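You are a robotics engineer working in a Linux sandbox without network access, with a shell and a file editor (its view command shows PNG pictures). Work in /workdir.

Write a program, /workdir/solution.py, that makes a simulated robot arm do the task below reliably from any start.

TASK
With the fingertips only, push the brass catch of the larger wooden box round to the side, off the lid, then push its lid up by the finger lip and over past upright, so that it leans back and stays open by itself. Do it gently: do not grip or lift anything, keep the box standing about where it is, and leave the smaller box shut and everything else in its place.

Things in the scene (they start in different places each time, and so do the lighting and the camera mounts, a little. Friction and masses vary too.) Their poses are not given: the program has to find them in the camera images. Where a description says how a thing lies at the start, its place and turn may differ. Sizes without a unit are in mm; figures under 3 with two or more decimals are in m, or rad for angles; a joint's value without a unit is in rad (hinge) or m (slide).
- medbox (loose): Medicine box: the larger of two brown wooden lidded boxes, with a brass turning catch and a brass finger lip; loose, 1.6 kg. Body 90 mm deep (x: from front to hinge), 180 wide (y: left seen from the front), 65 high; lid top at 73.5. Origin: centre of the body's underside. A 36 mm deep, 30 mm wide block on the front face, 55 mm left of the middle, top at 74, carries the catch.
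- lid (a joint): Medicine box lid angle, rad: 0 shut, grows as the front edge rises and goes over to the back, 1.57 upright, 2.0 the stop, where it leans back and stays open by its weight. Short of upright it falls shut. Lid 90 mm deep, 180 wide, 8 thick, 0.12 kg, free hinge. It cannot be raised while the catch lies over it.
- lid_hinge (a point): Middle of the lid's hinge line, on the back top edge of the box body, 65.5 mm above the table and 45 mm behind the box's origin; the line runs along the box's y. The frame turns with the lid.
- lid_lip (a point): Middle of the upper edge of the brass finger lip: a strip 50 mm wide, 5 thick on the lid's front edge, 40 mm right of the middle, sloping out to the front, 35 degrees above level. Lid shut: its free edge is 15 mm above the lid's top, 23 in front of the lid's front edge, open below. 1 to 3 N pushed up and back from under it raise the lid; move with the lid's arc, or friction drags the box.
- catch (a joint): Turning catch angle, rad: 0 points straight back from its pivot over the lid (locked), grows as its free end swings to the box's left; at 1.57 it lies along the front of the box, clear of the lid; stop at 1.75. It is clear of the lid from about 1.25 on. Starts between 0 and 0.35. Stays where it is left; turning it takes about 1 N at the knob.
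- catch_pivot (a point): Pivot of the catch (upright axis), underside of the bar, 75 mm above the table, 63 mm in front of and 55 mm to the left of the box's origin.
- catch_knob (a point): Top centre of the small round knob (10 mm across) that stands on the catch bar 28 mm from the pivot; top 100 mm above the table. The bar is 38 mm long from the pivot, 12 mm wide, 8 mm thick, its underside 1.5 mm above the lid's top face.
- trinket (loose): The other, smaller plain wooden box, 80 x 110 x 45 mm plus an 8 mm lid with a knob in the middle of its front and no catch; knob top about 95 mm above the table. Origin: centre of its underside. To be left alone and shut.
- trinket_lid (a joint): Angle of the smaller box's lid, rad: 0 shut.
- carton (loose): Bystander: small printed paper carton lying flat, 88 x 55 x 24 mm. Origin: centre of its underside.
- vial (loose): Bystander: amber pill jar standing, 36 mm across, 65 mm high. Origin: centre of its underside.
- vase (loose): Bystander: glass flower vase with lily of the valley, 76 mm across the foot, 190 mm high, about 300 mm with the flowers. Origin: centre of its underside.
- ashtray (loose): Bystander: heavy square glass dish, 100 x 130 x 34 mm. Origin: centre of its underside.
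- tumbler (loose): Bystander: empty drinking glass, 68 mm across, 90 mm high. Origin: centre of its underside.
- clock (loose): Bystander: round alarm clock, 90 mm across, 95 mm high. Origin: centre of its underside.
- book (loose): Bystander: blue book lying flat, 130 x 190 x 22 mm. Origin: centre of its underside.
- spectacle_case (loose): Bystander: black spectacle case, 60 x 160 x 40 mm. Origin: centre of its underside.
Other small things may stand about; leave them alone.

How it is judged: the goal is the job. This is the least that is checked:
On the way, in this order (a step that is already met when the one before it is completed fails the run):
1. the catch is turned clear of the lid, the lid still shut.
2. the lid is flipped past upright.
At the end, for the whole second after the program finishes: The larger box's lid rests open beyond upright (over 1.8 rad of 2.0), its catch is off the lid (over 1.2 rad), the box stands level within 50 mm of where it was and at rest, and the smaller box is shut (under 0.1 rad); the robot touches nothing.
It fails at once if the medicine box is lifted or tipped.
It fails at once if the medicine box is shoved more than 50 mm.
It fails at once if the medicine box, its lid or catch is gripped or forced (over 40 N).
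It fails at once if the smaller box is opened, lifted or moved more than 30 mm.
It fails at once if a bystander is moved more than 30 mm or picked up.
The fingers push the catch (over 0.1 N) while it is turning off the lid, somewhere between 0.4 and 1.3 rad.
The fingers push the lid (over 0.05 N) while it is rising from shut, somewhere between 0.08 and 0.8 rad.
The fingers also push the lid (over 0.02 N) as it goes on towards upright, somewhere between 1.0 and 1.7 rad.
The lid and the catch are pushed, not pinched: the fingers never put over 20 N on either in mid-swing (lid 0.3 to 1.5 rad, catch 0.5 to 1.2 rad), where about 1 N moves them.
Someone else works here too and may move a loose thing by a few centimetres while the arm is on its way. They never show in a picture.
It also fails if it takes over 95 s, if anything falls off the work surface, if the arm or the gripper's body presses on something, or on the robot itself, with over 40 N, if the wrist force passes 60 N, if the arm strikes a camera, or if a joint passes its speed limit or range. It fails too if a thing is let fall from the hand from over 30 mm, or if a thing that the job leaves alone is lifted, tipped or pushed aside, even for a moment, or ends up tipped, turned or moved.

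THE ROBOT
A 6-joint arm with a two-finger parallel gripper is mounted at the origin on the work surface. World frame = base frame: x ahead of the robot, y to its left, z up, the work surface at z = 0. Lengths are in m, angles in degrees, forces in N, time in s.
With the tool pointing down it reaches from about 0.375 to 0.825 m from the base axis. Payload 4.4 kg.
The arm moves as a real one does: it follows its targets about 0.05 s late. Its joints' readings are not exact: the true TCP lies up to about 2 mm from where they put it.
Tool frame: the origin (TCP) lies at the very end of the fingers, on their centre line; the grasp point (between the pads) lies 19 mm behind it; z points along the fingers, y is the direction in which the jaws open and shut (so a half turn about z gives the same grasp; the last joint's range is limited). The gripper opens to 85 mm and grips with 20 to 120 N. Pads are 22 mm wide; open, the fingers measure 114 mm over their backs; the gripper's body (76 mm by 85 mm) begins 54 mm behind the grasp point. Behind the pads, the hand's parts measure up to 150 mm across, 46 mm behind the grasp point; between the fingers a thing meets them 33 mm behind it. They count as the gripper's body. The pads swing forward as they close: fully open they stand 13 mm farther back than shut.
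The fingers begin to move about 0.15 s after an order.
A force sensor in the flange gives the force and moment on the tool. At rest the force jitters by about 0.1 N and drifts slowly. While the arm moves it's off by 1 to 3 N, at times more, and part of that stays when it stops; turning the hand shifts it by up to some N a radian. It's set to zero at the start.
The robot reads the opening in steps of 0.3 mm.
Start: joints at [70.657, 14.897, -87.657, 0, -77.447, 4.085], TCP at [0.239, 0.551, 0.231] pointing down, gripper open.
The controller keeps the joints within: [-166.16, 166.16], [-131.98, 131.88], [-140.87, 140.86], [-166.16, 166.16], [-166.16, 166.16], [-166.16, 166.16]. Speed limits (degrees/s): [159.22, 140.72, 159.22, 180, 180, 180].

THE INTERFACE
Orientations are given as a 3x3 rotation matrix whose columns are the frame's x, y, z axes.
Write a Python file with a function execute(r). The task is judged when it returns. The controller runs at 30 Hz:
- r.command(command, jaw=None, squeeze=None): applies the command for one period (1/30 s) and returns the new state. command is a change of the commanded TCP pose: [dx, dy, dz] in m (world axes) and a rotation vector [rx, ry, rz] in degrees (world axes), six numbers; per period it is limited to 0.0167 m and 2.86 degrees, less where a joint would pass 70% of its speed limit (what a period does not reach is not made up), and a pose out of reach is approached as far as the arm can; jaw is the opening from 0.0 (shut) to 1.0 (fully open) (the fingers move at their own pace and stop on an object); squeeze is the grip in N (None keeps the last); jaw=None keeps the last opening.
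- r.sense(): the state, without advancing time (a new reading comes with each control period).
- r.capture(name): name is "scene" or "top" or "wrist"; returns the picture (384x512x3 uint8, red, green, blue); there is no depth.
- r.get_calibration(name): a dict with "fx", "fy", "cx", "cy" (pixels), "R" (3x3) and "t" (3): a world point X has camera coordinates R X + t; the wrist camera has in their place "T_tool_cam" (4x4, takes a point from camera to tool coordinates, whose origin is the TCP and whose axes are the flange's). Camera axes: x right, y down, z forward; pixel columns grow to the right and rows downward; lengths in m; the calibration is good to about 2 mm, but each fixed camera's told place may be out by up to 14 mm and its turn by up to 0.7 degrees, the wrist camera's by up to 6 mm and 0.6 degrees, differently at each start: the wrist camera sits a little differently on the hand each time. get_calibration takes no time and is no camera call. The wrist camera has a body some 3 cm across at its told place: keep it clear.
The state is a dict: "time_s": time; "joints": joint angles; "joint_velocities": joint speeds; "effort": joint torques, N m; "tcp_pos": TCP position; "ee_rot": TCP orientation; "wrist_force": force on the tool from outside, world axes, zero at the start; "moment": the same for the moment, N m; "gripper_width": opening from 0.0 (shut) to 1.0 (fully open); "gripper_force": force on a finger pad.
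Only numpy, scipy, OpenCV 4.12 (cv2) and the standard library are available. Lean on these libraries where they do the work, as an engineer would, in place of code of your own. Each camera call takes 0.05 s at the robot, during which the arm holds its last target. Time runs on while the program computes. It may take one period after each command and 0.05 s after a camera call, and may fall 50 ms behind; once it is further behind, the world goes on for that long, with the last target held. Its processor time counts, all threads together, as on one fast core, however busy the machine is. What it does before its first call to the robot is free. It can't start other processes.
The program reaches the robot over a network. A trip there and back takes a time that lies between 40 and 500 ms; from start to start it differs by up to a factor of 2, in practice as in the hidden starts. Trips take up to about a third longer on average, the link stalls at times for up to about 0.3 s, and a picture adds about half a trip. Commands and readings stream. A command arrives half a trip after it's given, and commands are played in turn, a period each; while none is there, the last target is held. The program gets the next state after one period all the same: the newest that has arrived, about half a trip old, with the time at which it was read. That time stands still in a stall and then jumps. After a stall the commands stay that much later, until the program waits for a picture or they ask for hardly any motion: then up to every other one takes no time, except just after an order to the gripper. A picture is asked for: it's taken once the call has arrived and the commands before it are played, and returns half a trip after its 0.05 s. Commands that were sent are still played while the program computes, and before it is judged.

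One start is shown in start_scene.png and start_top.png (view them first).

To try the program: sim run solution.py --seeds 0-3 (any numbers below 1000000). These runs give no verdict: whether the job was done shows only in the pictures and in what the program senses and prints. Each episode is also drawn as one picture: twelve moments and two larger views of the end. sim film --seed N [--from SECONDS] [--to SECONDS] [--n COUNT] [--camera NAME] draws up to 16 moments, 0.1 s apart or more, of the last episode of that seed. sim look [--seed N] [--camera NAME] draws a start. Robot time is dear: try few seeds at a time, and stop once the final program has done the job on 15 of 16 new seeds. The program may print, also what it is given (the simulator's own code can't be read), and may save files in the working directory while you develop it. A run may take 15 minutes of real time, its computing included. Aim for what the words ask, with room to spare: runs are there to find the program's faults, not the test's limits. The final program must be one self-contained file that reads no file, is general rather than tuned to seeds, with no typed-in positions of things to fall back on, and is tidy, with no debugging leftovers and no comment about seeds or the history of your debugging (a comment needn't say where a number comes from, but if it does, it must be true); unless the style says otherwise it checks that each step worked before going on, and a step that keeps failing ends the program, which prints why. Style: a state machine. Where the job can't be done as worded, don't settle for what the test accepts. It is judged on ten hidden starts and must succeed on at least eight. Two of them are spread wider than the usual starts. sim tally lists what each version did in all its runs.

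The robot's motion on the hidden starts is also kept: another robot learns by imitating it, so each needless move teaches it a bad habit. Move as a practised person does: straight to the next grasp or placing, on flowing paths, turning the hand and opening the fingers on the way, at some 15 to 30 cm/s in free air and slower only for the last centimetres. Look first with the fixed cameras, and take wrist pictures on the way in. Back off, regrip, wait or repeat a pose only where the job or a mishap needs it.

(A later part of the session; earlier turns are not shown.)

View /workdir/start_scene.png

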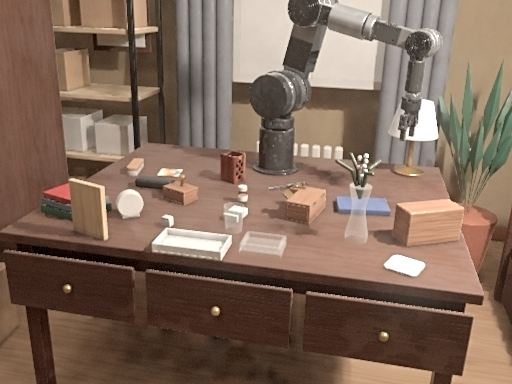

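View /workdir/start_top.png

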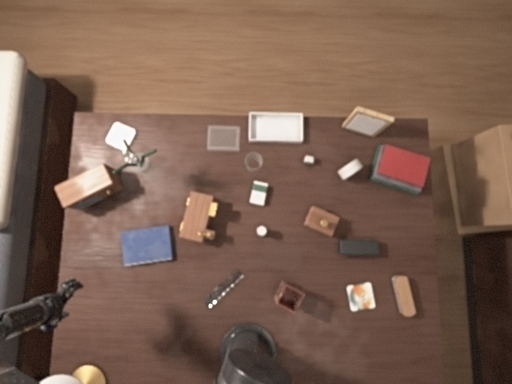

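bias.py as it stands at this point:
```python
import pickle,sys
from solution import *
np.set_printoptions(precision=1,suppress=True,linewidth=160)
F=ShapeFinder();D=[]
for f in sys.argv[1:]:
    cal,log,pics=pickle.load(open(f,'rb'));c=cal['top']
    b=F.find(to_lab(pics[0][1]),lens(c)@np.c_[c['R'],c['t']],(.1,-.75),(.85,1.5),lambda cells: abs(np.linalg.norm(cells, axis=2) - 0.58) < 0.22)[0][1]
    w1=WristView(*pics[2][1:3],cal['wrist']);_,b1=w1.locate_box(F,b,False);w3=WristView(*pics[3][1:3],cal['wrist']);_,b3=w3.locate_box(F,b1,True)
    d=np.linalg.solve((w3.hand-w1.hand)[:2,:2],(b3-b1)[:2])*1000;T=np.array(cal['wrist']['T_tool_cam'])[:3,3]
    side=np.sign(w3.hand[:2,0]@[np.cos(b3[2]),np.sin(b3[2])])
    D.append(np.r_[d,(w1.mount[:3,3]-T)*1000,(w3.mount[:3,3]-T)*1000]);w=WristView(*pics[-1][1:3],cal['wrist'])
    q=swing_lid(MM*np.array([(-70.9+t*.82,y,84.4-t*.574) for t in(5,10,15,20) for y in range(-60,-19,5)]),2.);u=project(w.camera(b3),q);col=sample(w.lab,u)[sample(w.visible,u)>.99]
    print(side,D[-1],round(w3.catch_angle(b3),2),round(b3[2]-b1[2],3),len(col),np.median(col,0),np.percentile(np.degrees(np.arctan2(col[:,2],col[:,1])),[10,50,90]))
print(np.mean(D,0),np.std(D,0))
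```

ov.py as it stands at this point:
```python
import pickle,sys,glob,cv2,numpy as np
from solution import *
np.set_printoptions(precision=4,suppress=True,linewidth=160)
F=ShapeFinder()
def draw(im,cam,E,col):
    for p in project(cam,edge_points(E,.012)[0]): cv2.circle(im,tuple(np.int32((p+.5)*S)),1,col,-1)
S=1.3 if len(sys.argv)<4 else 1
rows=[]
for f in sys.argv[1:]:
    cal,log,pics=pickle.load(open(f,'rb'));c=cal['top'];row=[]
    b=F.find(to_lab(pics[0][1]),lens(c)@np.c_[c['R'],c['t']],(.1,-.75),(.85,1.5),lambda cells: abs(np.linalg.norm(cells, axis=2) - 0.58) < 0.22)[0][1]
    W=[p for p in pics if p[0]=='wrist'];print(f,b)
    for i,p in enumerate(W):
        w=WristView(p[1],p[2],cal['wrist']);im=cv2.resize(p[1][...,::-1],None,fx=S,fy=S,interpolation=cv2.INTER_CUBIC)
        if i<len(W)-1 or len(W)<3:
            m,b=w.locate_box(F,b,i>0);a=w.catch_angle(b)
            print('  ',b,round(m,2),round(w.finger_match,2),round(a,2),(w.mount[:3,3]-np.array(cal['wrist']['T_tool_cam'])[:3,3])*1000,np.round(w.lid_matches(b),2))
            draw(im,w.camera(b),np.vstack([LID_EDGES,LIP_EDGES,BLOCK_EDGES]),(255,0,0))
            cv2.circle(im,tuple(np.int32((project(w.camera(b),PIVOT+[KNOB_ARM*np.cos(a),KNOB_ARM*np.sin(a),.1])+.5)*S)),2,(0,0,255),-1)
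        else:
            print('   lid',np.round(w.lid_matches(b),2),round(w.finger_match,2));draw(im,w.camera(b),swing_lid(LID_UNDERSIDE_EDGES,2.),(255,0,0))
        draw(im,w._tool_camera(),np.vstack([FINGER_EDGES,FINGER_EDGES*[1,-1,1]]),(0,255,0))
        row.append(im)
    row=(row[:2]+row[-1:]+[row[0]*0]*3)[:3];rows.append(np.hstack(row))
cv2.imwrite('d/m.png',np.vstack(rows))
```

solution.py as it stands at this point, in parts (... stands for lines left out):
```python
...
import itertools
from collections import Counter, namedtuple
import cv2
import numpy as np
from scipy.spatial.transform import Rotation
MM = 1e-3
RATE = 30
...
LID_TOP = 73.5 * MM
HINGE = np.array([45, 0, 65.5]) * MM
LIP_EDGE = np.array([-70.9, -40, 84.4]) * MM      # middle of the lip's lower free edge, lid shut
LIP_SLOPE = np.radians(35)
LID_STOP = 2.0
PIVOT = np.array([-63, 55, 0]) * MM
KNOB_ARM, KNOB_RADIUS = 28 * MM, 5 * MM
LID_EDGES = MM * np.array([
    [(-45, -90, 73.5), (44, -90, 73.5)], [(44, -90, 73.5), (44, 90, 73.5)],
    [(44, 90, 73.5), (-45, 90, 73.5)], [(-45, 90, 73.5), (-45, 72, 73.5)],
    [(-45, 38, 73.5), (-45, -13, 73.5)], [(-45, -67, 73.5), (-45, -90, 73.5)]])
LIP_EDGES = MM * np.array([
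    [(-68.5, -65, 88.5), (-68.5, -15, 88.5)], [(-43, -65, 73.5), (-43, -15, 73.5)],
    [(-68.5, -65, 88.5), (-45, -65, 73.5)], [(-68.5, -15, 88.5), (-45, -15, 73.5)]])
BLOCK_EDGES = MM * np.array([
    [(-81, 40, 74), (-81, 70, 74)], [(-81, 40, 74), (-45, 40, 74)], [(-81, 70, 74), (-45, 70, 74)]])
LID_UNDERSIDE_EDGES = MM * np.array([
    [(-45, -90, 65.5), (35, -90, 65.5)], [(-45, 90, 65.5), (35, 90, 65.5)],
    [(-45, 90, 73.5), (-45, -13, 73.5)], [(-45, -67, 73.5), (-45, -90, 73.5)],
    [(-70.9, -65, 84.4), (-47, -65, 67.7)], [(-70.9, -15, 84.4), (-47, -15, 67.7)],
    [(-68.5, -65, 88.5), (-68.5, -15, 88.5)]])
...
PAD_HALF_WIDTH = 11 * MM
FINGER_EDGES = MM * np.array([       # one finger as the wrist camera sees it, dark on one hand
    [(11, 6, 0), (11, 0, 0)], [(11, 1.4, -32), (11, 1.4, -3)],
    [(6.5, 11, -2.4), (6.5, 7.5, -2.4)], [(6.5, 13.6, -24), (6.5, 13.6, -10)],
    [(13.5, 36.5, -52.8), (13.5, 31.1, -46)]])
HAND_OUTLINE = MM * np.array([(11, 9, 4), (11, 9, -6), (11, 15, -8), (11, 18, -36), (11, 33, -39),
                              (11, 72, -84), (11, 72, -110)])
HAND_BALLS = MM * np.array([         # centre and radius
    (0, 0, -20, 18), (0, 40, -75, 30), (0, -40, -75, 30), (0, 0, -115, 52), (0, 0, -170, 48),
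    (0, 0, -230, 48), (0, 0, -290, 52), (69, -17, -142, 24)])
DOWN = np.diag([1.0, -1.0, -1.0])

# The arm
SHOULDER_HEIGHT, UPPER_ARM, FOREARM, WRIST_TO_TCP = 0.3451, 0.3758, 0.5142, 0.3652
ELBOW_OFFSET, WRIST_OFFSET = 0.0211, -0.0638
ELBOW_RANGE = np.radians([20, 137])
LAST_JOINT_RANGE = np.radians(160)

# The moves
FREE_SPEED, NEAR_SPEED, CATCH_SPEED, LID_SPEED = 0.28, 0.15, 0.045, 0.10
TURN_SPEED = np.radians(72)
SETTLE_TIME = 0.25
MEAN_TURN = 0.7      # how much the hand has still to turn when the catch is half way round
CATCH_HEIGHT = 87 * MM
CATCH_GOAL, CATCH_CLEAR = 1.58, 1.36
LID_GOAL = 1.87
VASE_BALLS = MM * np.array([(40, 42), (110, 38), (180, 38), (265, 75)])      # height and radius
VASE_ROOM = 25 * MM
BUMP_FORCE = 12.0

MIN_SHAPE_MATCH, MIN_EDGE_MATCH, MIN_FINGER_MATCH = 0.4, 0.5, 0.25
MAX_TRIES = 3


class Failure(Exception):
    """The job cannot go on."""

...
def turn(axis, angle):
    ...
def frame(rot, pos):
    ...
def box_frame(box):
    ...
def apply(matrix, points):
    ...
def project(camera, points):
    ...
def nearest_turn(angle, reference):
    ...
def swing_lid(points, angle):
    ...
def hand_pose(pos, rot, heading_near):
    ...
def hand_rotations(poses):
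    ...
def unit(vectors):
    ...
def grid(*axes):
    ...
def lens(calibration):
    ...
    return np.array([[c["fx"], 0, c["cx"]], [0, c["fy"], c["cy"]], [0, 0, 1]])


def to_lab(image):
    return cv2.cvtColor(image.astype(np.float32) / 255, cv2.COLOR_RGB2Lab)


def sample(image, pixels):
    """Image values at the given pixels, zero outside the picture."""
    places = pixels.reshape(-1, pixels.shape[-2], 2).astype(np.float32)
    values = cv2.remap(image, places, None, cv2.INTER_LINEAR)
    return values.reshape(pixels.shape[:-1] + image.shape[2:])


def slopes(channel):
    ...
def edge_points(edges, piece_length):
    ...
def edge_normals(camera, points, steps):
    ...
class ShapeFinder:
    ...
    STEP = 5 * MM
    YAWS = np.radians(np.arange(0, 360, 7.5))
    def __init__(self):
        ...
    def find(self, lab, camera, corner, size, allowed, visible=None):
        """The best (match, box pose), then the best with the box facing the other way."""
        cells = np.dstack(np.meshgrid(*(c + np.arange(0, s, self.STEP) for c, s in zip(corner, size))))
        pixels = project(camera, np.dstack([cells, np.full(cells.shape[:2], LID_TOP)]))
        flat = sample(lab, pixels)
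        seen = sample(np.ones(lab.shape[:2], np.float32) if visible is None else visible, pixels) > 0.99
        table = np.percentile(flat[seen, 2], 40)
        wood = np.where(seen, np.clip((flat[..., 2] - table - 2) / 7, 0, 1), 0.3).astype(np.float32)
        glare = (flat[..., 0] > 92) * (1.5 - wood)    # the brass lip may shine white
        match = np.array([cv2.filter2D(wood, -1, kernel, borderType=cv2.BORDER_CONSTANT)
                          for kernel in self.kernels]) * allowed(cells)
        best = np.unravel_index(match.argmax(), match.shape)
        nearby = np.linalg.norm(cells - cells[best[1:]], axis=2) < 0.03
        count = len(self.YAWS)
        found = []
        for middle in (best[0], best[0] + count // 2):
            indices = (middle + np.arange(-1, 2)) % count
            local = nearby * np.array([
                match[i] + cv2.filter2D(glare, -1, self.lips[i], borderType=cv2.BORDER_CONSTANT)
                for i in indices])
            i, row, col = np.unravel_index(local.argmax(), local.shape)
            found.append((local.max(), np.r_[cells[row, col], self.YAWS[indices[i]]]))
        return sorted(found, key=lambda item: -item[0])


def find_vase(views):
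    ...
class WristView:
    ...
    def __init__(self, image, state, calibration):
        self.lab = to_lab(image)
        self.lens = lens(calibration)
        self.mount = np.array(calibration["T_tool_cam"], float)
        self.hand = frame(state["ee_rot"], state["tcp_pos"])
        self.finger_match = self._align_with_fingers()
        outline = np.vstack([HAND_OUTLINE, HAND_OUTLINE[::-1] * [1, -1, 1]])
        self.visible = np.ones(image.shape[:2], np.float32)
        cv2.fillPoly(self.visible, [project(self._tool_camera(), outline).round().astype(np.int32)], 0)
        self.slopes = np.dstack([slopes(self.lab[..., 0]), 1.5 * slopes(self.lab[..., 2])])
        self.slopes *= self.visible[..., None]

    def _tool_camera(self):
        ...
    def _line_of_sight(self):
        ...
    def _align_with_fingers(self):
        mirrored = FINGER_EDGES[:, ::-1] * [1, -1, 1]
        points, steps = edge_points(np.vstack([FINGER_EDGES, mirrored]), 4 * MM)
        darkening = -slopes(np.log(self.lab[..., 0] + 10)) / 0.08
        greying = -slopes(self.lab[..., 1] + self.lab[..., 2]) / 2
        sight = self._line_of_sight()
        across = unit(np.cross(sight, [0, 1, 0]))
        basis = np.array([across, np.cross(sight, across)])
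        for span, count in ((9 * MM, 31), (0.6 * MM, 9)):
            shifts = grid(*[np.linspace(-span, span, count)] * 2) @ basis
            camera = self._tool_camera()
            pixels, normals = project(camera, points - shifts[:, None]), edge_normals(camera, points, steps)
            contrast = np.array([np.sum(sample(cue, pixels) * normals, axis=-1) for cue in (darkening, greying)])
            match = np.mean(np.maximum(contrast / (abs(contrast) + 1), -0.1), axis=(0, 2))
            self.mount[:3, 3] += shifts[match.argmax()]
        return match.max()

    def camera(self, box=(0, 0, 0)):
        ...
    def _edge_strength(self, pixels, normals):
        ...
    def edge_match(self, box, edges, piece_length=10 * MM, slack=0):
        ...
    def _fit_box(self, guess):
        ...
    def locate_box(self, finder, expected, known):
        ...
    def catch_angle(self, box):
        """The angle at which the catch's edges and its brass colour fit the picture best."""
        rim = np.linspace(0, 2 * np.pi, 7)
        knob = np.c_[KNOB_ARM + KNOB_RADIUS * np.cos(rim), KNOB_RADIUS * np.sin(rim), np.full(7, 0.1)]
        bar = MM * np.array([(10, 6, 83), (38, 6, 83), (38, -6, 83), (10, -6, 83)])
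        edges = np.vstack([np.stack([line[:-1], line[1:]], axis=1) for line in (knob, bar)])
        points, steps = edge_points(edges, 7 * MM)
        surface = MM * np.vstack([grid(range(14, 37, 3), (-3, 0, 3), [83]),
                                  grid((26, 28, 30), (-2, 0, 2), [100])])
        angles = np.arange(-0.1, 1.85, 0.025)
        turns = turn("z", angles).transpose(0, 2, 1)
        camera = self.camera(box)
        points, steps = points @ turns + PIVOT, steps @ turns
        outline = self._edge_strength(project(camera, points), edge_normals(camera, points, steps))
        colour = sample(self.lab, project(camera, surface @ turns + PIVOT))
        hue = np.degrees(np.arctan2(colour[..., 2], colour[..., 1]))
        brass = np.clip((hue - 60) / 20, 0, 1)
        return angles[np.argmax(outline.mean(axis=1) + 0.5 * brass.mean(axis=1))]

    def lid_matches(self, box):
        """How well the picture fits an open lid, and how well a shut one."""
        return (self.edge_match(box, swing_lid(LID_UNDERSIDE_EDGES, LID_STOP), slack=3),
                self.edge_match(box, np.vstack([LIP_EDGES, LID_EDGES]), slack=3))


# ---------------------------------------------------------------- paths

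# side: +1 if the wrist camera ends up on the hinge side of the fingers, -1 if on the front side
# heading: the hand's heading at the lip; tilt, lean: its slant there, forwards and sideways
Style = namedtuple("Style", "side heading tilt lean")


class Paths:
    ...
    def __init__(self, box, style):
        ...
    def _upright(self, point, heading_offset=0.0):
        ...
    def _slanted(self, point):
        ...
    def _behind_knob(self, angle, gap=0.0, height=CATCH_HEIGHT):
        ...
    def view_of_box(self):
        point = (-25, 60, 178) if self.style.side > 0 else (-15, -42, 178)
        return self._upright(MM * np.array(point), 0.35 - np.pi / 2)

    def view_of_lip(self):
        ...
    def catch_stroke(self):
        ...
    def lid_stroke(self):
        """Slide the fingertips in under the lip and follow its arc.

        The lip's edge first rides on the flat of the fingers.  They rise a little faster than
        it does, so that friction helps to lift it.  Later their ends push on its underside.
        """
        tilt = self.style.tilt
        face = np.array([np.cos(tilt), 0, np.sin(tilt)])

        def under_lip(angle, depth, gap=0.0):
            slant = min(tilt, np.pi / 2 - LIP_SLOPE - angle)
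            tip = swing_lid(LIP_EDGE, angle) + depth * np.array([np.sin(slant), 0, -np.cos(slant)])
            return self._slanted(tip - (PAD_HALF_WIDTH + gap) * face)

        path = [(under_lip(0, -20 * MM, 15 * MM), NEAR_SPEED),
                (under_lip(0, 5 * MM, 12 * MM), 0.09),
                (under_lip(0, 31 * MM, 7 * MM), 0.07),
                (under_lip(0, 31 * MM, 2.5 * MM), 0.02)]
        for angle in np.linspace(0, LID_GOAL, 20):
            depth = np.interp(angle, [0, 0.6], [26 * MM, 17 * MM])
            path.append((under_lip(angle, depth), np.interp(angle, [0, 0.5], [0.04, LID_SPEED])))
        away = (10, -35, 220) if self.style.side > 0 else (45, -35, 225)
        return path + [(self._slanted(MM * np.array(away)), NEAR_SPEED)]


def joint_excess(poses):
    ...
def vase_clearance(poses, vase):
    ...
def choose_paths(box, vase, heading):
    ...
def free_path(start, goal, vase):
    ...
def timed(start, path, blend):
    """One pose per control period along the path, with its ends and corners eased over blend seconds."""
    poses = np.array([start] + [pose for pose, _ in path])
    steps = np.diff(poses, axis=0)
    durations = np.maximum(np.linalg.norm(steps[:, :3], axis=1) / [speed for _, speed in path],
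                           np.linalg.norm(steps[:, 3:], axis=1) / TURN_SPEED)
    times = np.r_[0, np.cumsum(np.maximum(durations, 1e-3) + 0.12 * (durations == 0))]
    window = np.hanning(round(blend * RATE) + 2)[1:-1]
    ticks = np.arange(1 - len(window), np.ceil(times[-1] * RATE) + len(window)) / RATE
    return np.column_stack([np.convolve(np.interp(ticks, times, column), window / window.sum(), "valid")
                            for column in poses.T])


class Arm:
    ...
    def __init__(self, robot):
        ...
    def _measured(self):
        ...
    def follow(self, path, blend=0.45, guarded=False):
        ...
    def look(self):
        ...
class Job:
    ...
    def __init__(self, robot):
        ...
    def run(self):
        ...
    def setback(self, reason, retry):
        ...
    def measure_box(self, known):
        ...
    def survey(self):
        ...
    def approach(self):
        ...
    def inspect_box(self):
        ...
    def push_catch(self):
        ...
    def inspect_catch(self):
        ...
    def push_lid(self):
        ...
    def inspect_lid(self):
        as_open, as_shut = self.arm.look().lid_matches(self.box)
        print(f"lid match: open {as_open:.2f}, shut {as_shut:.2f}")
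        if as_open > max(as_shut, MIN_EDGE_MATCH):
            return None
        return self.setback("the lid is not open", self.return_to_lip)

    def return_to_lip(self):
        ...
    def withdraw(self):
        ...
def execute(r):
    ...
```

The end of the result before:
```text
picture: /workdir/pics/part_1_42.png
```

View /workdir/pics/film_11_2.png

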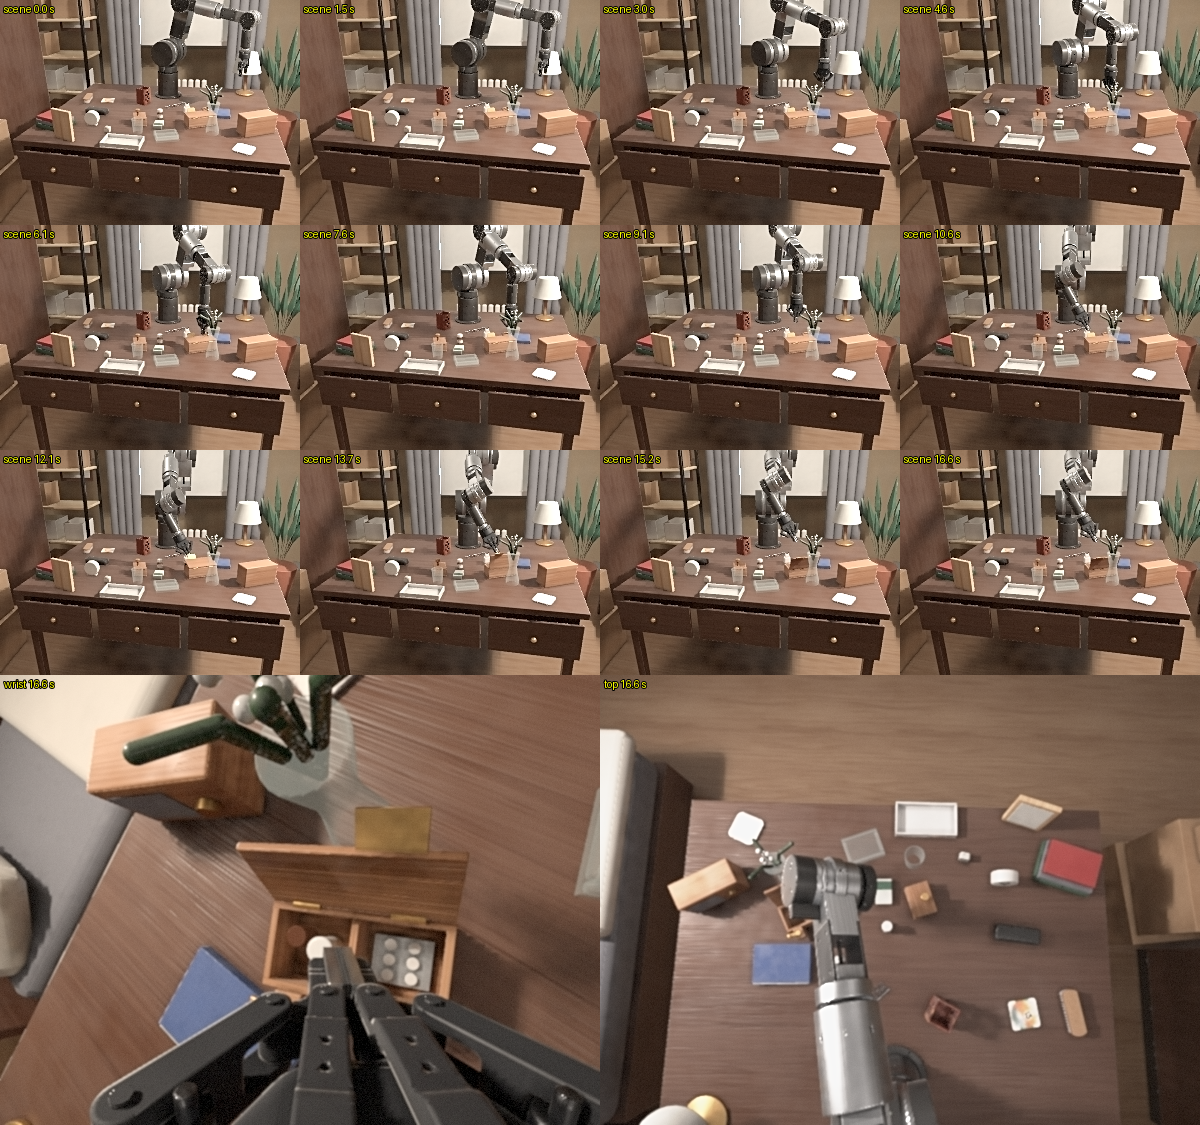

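```bash
cd /workdir; python3 - <<'E'
import pickle,glob,numpy as np
np.set_printoptions(precision=0,suppress=True,linewidth=160)
cal,log,pics=pickle.load(open('d/r_1799220646884.pkl','rb'))
for _,s in log[::4]:
    if abs(s['joint_velocities']).max()>60: print(round(s['time_s'],2),s['joints'],s['joint_velocities'],s['tcp_pos']*1000)
for f in sorted(glob.glob('d/r_*'))[-8:]:
    cal,log,pics=pickle.load(open(f,'rb'));Q=np.array([s['joints'] for _,s in log]);F=np.array([s['wrist_force'] for _,s in log]);k=pics[2][3]
    print(Q.min(0),Q.max(0),round(max(np.linalg.norm(F[i-14:i]-F[i],axis=1).max() for i in range(k+14,len(F))),1))
E
```

View /workdir/pics/part_1_42.png

```text
7.23 [ 40.  23. -95.  -0. -62.  36.] [  4.  -3.  -5.   0.   1. -62.] [489. 348.  83.]
10.24 [  26.    6. -109.   12.  -58.   -8.] [-43. -26. -39.  55.  29. -63.] [477. 251. 125.]
10.37 [  19.    4. -114.   21.  -54.  -21.] [ -57.  -13.  -30.   92.   24. -120.] [477. 241. 117.]
10.5 [  12.    4. -117.   32.  -53.  -36.] [-47.   9. -14.  68.   4. -92.] [479. 228. 107.]
[  -2.   -2. -120.    0.  -77.  -99.] [ 71.  20. -88.  24. -57.  11.] 5.6
[ -23.  -10. -116.  -11.  -92.  -38.] [ 71.  48. -62.   0. -65.  41.] 7.3
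[ -12.  -16. -136.   -0.  -77.   -6.] [ 71.  15. -88.   1. -44.  81.] 5.3
[ -37.  -15. -121.    0.  -84. -116.] [ 71.  41. -71.  20. -60.   5.] 5.6
[  23.   10. -103.  -24.  -83.   -9.] [ 71.  44. -74.   0. -63.  67.] 6.7
[   8.    3. -117.   -0.  -77.  -48.] [ 71.  23. -87.  41. -49.  86.] 5.2
[  -8.  -11. -126.  -27.  -77. -113.] [ 71.  24. -88.   0. -49.   4.] 4.4
[  19.    5. -113.  -32.  -77.  -39.] [ 71.  37. -75.   0. -63.  36.] 5.7
```

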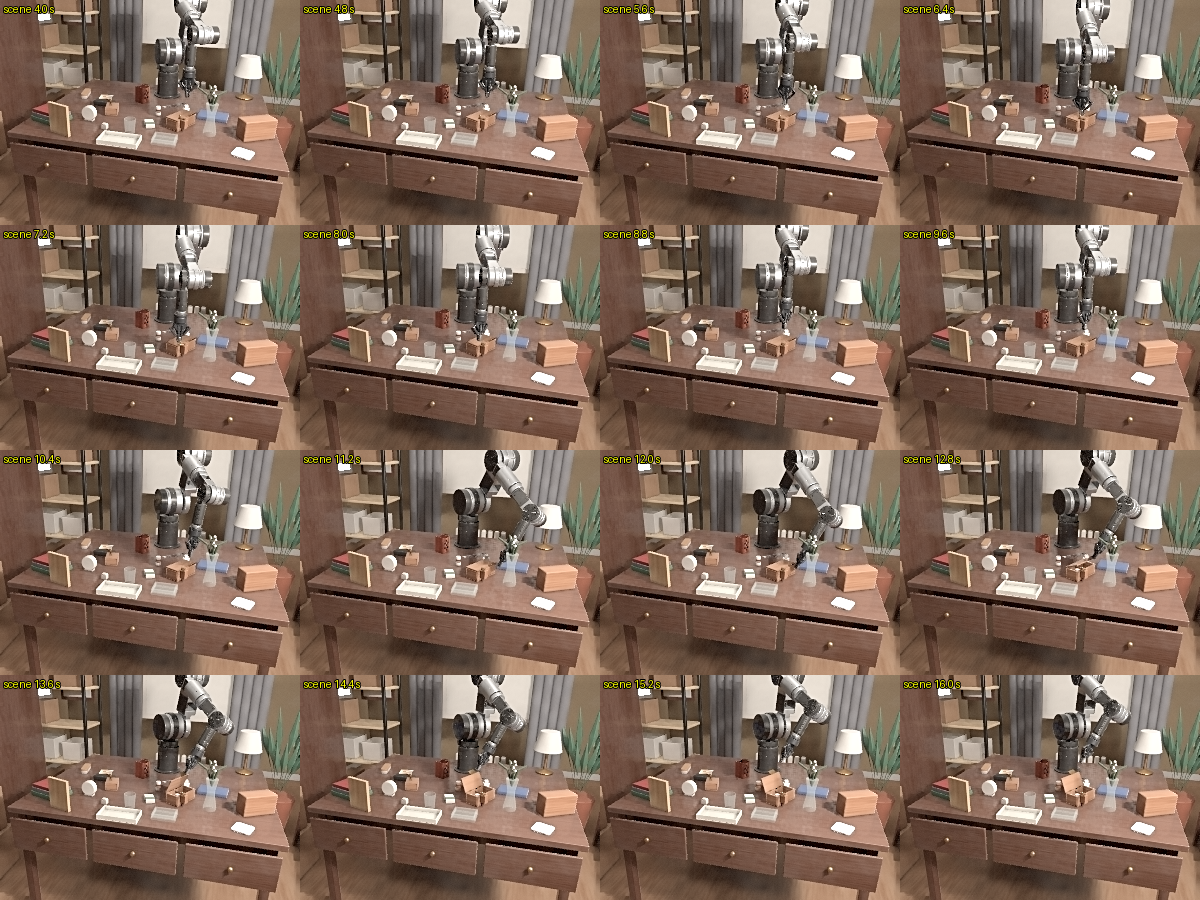

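```bash
cd /workdir; python3 - <<'E'
s=open('solution.py').read()
def rep(a,b):
    global s
    assert s.count(a)==1,a
    s=s.replace(a,b)
rep("HAND_BALLS =","FINGER_TRIM = MM * np.array([-2.4, 1.0, 0])      # shifts both; makes views at different headings agree\nHAND_BALLS =")
rep("HAND_OUTLINE[::-1] * [1, -1, 1]])","HAND_OUTLINE[::-1] * [1, -1, 1]]) + FINGER_TRIM")
rep("np.vstack([FINGER_EDGES, mirrored]), 4","np.vstack([FINGER_EDGES, mirrored]) + FINGER_TRIM, 4")
rep("TURN_SPEED = np.radians(72)","TURN_SPEED, TILT_SPEED = np.radians(72), np.radians(27)")
rep("""np.maximum(np.linalg.norm(steps[:, :3], axis=1) / [speed for _, speed in path],
                           np.linalg.norm(steps[:, 3:], axis=1) / TURN_SPEED)
    times = np.r_[0, np.cumsum(np.maximum(durations, 1e-3) + 0.12 * (durations == 0))]
""","""np.maximum(np.linalg.norm(steps[:, :3], axis=1) / [speed for _, speed in path],
                           np.linalg.norm(steps[:, 3:] / [TURN_SPEED, TILT_SPEED, TILT_SPEED], axis=1))
    durations[durations == 0] = blend / 4      # a waypoint given twice keeps its corner sharp
    times = np.r_[0, np.cumsum(durations)]
""")
a=s.index("    def lid_matches");b=s.index("# ---------------------------------------------------------------- paths")
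s=s[:a]+'''    def open_lid_match(self, box):
        """How well an open lid's edges fit the picture, and the share of brass where its lip would be."""
        down_lip = np.array([np.cos(LIP_SLOPE), 0, -np.sin(LIP_SLOPE)])
        lip = LIP_EDGE + MM * grid(range(5, 21, 5), range(-20, 21, 5)) @ [down_lip, (0, 1, 0)]
        pixels = project(self.camera(box), swing_lid(lip, LID_STOP))
        colour, seen = sample(self.lab, pixels), sample(self.visible, pixels) > 0.99
        brass = np.maximum(brassiness(colour), colour[:, 0] > GLARE)
        return (self.edge_match(box, swing_lid(LID_UNDERSIDE_EDGES, LID_STOP), slack=3),
                brass[seen].sum() / max(seen.sum(), 1))


'''+s[b:]
rep("""        colour = sample(self.lab, project(camera, surface @ turns + PIVOT))
        hue = np.degrees(np.arctan2(colour[..., 2], colour[..., 1]))
        brass = np.clip((hue - 60) / 20, 0, 1)
""","""        brass = brassiness(sample(self.lab, project(camera, surface @ turns + PIVOT)))
""")
rep("def sample(image","""def brassiness(lab):
    \"\"\"From 0 for the colour of wood to 1 for that of brass.\"\"\"
    hue = np.degrees(np.arctan2(lab[..., 2], lab[..., 1]))
    return np.clip((hue - 60) / 15, 0, 1) * (lab[..., 2] > 10)


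def sample(image""")
rep("flat[..., 0] > 92","flat[..., 0] > GLARE")
rep("MIN_SHAPE_MATCH, MIN_EDGE_MATCH, MIN_FINGER_MATCH = 0.4, 0.5, 0.25","# The checks\nGLARE = 92      # lightness above which a surface has lost its colour\nMIN_SHAPE_MATCH, MIN_EDGE_MATCH, MIN_FINGER_MATCH, MIN_BRASS = 0.4, 0.5, 0.25, 0.3")
rep("""        as_open, as_shut = self.arm.look().lid_matches(self.box)
        print(f"lid match: open {as_open:.2f}, shut {as_shut:.2f}")
        if as_open > max(as_shut, MIN_EDGE_MATCH):""","""        match, brass = self.arm.look().open_lid_match(self.box)
        print(f"open lid: edge match {match:.2f}, brass {brass:.2f}")
        if match >= MIN_EDGE_MATCH and brass >= MIN_BRASS:""")
rep("""        face = np.array([np.cos(tilt), 0, np.sin(tilt)])
""","""        face = np.array([np.cos(tilt), 0, np.sin(tilt)])
        deepest = 31 * MM * np.cos(self.style.lean) ** 2      # keeps the knuckles above the lip
""")
rep("under_lip(0, 31 * MM, 7 * MM)","under_lip(0, deepest, 7 * MM)");rep("under_lip(0, 31 * MM, 2.5 * MM)","under_lip(0, deepest, 2.5 * MM)")
rep("[26 * MM, 17 * MM]","[deepest - 5 * MM, 17 * MM]")
rep("(45, -35, 225)","(55, -35, 225)")
rep("(-25, 60, 178) if self.style.side > 0 else (-15, -42, 178)","(-25, 54, 178) if self.style.side > 0 else (-15, -48, 178)")
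rep("1.58, 1.36","1.56, 1.33")
open('solution.py','w').write(s)
o=open('ov.py').read().replace("lid_matches","open_lid_match").replace("FINGER_EDGES*[1,-1,1]])","FINGER_EDGES*[1,-1,1]])+FINGER_TRIM")
open('ov.py','w').write(o)
E
python3 bias.py $(ls d/r_*.pkl | tail -8) | cut -c1-70
cat > fault.txt <<'E'

_cs, _ls, _n = Paths.catch_stroke, Paths.lid_stroke, Counter()
_pc, _pl = Job.push_catch, Job.push_lid
def push_catch(self):
    global CATCH_GOAL
    _n['c'] += 1; CATCH_GOAL = 1.0 if _n['c'] == 1 else 1.56
    return _pc(self)
def push_lid(self):
    _n['l'] += 1
    if _n['l'] == 1: self.paths = Paths(self.box - np.r_[0.025*np.cos(self.box[2]), 0.025*np.sin(self.box[2]), 0], self.paths.style)
    return _pl(self)
Job.push_catch, Job.push_lid = push_catch, push_lid
E
cat solution.py fault.txt rec.txt > dev.py; sim run dev.py --seeds 7,66; sim film --seed 1 --from 0 --to 7 --n 12 --camera top
```

```text
1.0 [-0.1 -1.1  2.2 -1.6  1.1  2.3 -1.5  1.1] 1.52 0.004 36 [72.   8.3
-1.0 [-0.3  0.5  1.3  4.6 -0.   1.8  4.7 -0.9] 1.67 0.006 17 [83.  13.
1.0 [-1.8 -1.9 -3.2  0.8  4.  -2.5  0.6  2.2] 1.47 0.016 36 [77.5 11.2
1.0 [ 1.4 -0.2 -5.7 -1.  -2.2 -4.3 -1.1 -3.8] 1.4 0.025 36 [47.5  7.5 
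-1.0 [ 0.5 -0.7 -0.3 -1.5  2.2  0.6 -1.9  0.5] 1.55 0.015 32 [75.7  8.
1.0 [-1.3  0.4  2.9 -0.1  0.1  3.7 -0.3 -1.7] 1.52 0.0 36 [47.   8.5 2
-1.0 [ 1.1  0.7  2.  -0.1  5.2  2.4 -0.1  3.2] 1.6 0.002 22 [87.9  4.1
-1.0 [ 1.   0.  -0.7  3.1  0.5  1.   2.9 -3.2] 1.7 0.006 36 [79.1  9.8
[ 0.1 -0.3 -0.2  0.5  1.4  0.6  0.4 -0.3] [1.1 0.9 2.8 2.1 2.2 2.5 2.1
seed 7: ran (30.91 s, 0.8 s of it while the program computed)
  peaks (forces smoothed over 0.04 s; joint_speed as a share of its limit): {'wrist_N': 2.76, 'joint_speed': 0.39}
  printed:
    box near [ 0.545 -0.22   3.796], flowers near [0.63 0.44]
    box at [ 0.5439 -0.2197  3.8001], edge match 0.68, finger match 0.68
    box at [ 0.5436 -0.2194  3.8061], edge match 0.61, finger match 0.54
    catch at 1.10 rad
    trying again: the catch is still on the lid
    box at [ 0.5425 -0.2183  3.8061], edge match 0.61, finger match 0.55
    catch at 1.55 rad
    open lid: edge match 0.16, brass 0.00
    trying again: the lid is not open
    box at [ 0.5433 -0.221   3.8001], edge match 0.59, finger match 0.54
    catch at 1.57 rad
    open lid: edge match 0.75, brass 1.00
    done: the catch is aside and the lid stands open
    d/r_1799220843326.pkl
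seed 66: ran (30.1 s, 0.76 s of it while the program computed)
  peaks (forces smoothed over 0.04 s; joint_speed as a share of its limit): {'wrist_N': 3.15, 'joint_speed': 0.42}
  printed:
    box near [ 0.465 -0.235  1.702], flowers near [0.66 0.33]
    box at [ 0.4771 -0.2358  1.5548], edge match 0.71, finger match 0.42
    box at [ 0.475  -0.2342  1.5608], edge match 0.71, finger match 0.36
    catch at 0.95 rad
    trying again: the catch is still on the lid
    box at [ 0.475  -0.2342  1.5708], edge match 0.71, finger match 0.36
    catch at 1.40 rad
    open lid: edge match 0.15, brass 0.00
    trying again: the lid is not open
    box at [ 0.4755 -0.235   1.5748], edge match 0.71, finger match 0.35
    catch at 1.37 rad
    open lid: edge match 0.67, brass 0.99
    done: the catch is aside and the lid stands open
    d/r_1799220841220.pkl
seed 7 drawn, picture: /workdir/pics/film_13_7.png
seed 66 drawn, picture: /workdir/pics/film_13_66.png
2 run
picture: /workdir/pics/part_2_1.png
```

```bash
cd /workdir; python3 - <<'E'
import pickle
from solution import *
cal,log,pics=pickle.load(open('d/r_1799220841220.pkl','rb'));F=ShapeFinder();out=[]
for i in (4,6):
    w=WristView(*pics[i][1:3],cal['wrist']);m,b=w.locate_box(F,np.array([.475,-.234,1.57]),True);a=w.catch_angle(b)
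    im=cv2.resize(pics[i][1][...,::-1],None,fx=4,fy=4,interpolation=cv2.INTER_CUBIC)
    for u in project(w.camera(b),np.vstack([edge_points(np.vstack([LID_EDGES,LIP_EDGES,BLOCK_EDGES]),.012)[0],PIVOT+[KNOB_ARM*np.cos(a),KNOB_ARM*np.sin(a),.1],PIVOT+[0,0,.085]])): cv2.circle(im,tuple(np.int32((u+.5)*4)),2,(255,0,0),-1)
    out.append(im[500:1100,500:1600]);print(a,w.mount[:3,3])
cv2.imwrite('d/m.png',np.vstack(out))
C=pics[0][2]['tcp_pos']+np.cumsum([c[:3] for c,_ in log],0);a,b=pics[3][3],pics[4][3];B=np.linalg.inv(box_frame([.475,-.2342,1.565]))
P=apply(B,np.array([s['tcp_pos'] for _,s in log[a:b]]))*1000;print(P[P[:,2]<95][-14:].round(1));P=apply(B,C[a:b])*1000;print(P[P[:,2]<95][-10:].round(1))
E
```

View /workdir/d/m.png

View /workdir/pics/part_2_1.png

```text
1.4249999999999996 [ 0.0683622  -0.01131896 -0.14522013]
1.3749999999999996 [ 0.06850286 -0.01131896 -0.14516269]
[[-37.6  78.4  84.9]
 [-38.5  79.1  84.8]
 [-40.1  80.3  84.8]
 [-40.9  80.8  84.8]
 [-41.8  81.4  84.8]
 [-42.7  82.   84.8]
 [-43.   82.3  84.9]
 [-43.3  82.4  85.1]
 [-43.5  82.2  85.5]
 [-43.7  81.9  86.1]
 [-43.6  82.1  87.3]
 [-42.9  83.2  89.4]
 [-42.3  84.1  92.3]
 [-41.8  84.4  94.3]]
[[-42.   78.5  87. ]
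 [-43.   79.3  87. ]
 [-43.9  79.9  87.1]
 [-44.6  80.5  87.2]
 [-45.1  80.8  87.5]
 [-45.4  81.1  88.1]
 [-45.4  81.3  88.9]
 [-45.2  81.3  90. ]
 [-44.8  81.3  91.5]
 [-44.2  81.3  93.2]]
```

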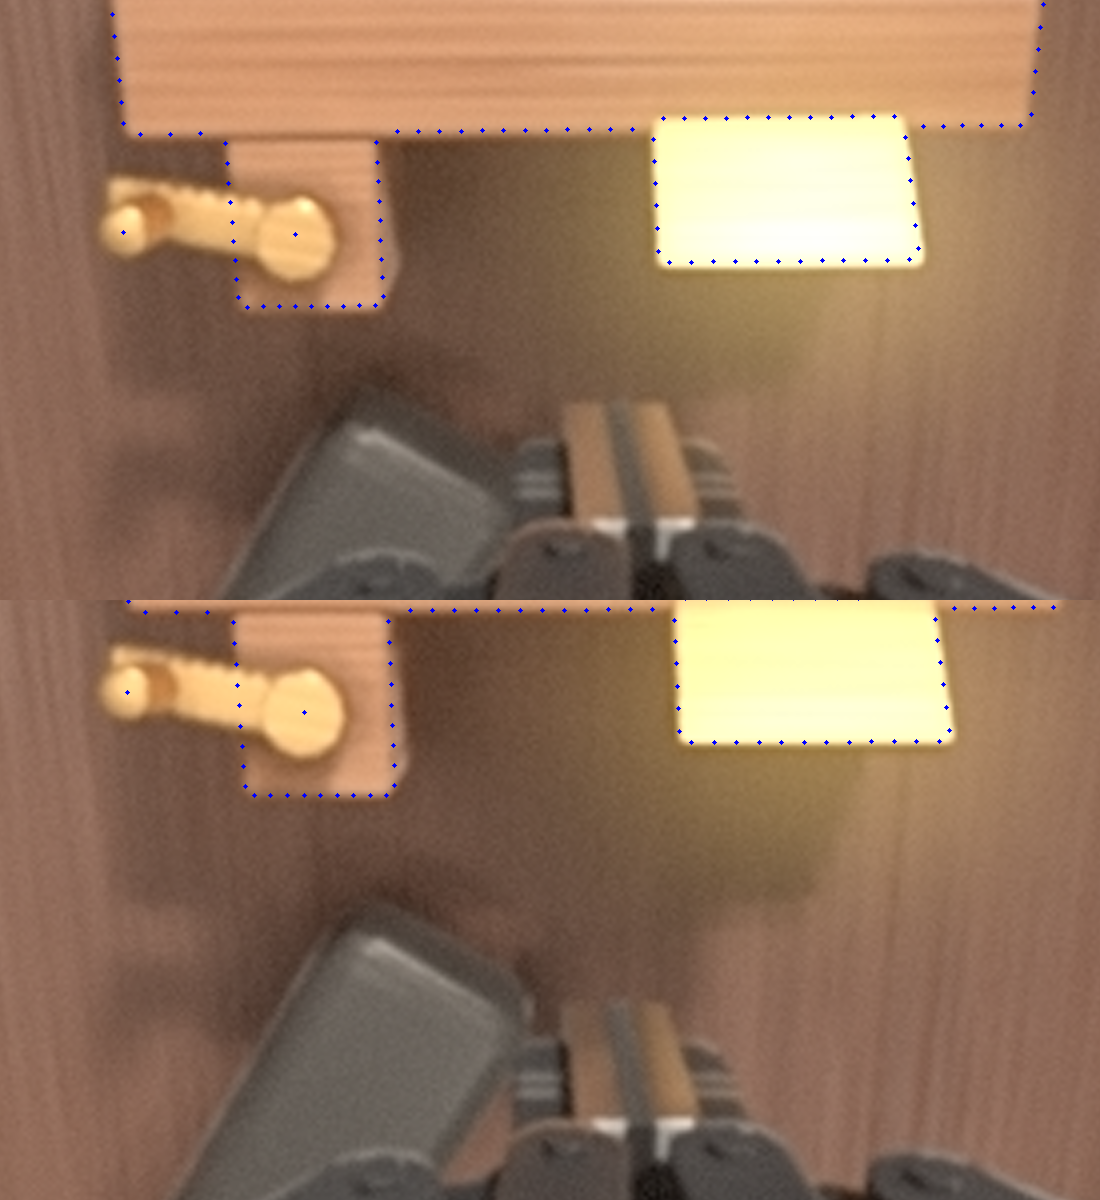

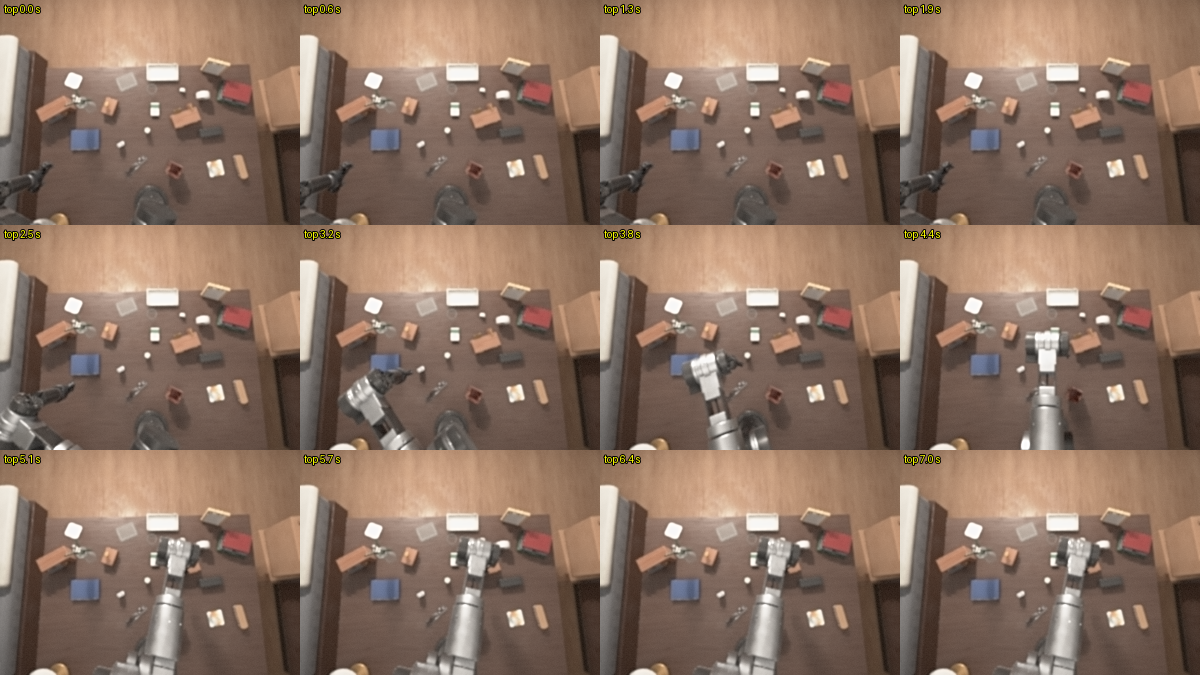

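```bash
cd /workdir; sim film --seed 1 --from 3.7 --to 5.2 --n 16 --camera scene; python3 - <<'E'
import pickle,numpy as np,cv2
cal,log,pics=pickle.load(open('d/r_1799220548296.pkl','rb'))
for _,s in log[:110:3]:
    if s['time_s']>3.6: print(round(s['time_s'],2),s['tcp_pos'].round(3),np.linalg.norm(s['tcp_pos']-[.54,-.22,0]).round(3),np.linalg.norm(s['tcp_pos'][:2]-[.54,-.22]).round(3))
im=cv2.imread('pics/part_3_1.png');print(im.shape)
T=[cv2.resize(im[i*225+85:i*225+140,j*300+75:j*300+155],None,fx=5,fy=5,interpolation=cv2.INTER_CUBIC) for i in range(4) for j in range(4)]
cv2.imwrite('d/m.png',np.vstack([np.hstack(T[i*4:i*4+4]) for i in range(4)]))
E
```

View /workdir/d/m.png

```text
picture: /workdir/pics/part_3_1.png
3.66 [0.412 0.138 0.205] 0.432 0.381
3.75 [0.42  0.114 0.203] 0.409 0.355
3.86 [0.429 0.085 0.198] 0.381 0.325
3.96 [0.439 0.06  0.196] 0.356 0.297
4.06 [0.45  0.034 0.194] 0.332 0.27
4.16 [0.461 0.009 0.192] 0.309 0.242
4.26 [ 0.471 -0.017  0.191] 0.287 0.215
4.35 [ 0.481 -0.04   0.189] 0.267 0.189
4.46 [ 0.493 -0.068  0.187] 0.246 0.159
4.56 [ 0.504 -0.093  0.185] 0.227 0.132
4.66 [ 0.514 -0.118  0.183] 0.211 0.105
4.76 [ 0.525 -0.142  0.181] 0.198 0.079
4.86 [ 0.534 -0.161  0.179] 0.188 0.059
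4.96 [ 0.54  -0.172  0.177] 0.183 0.048
(900, 1200, 3)
```

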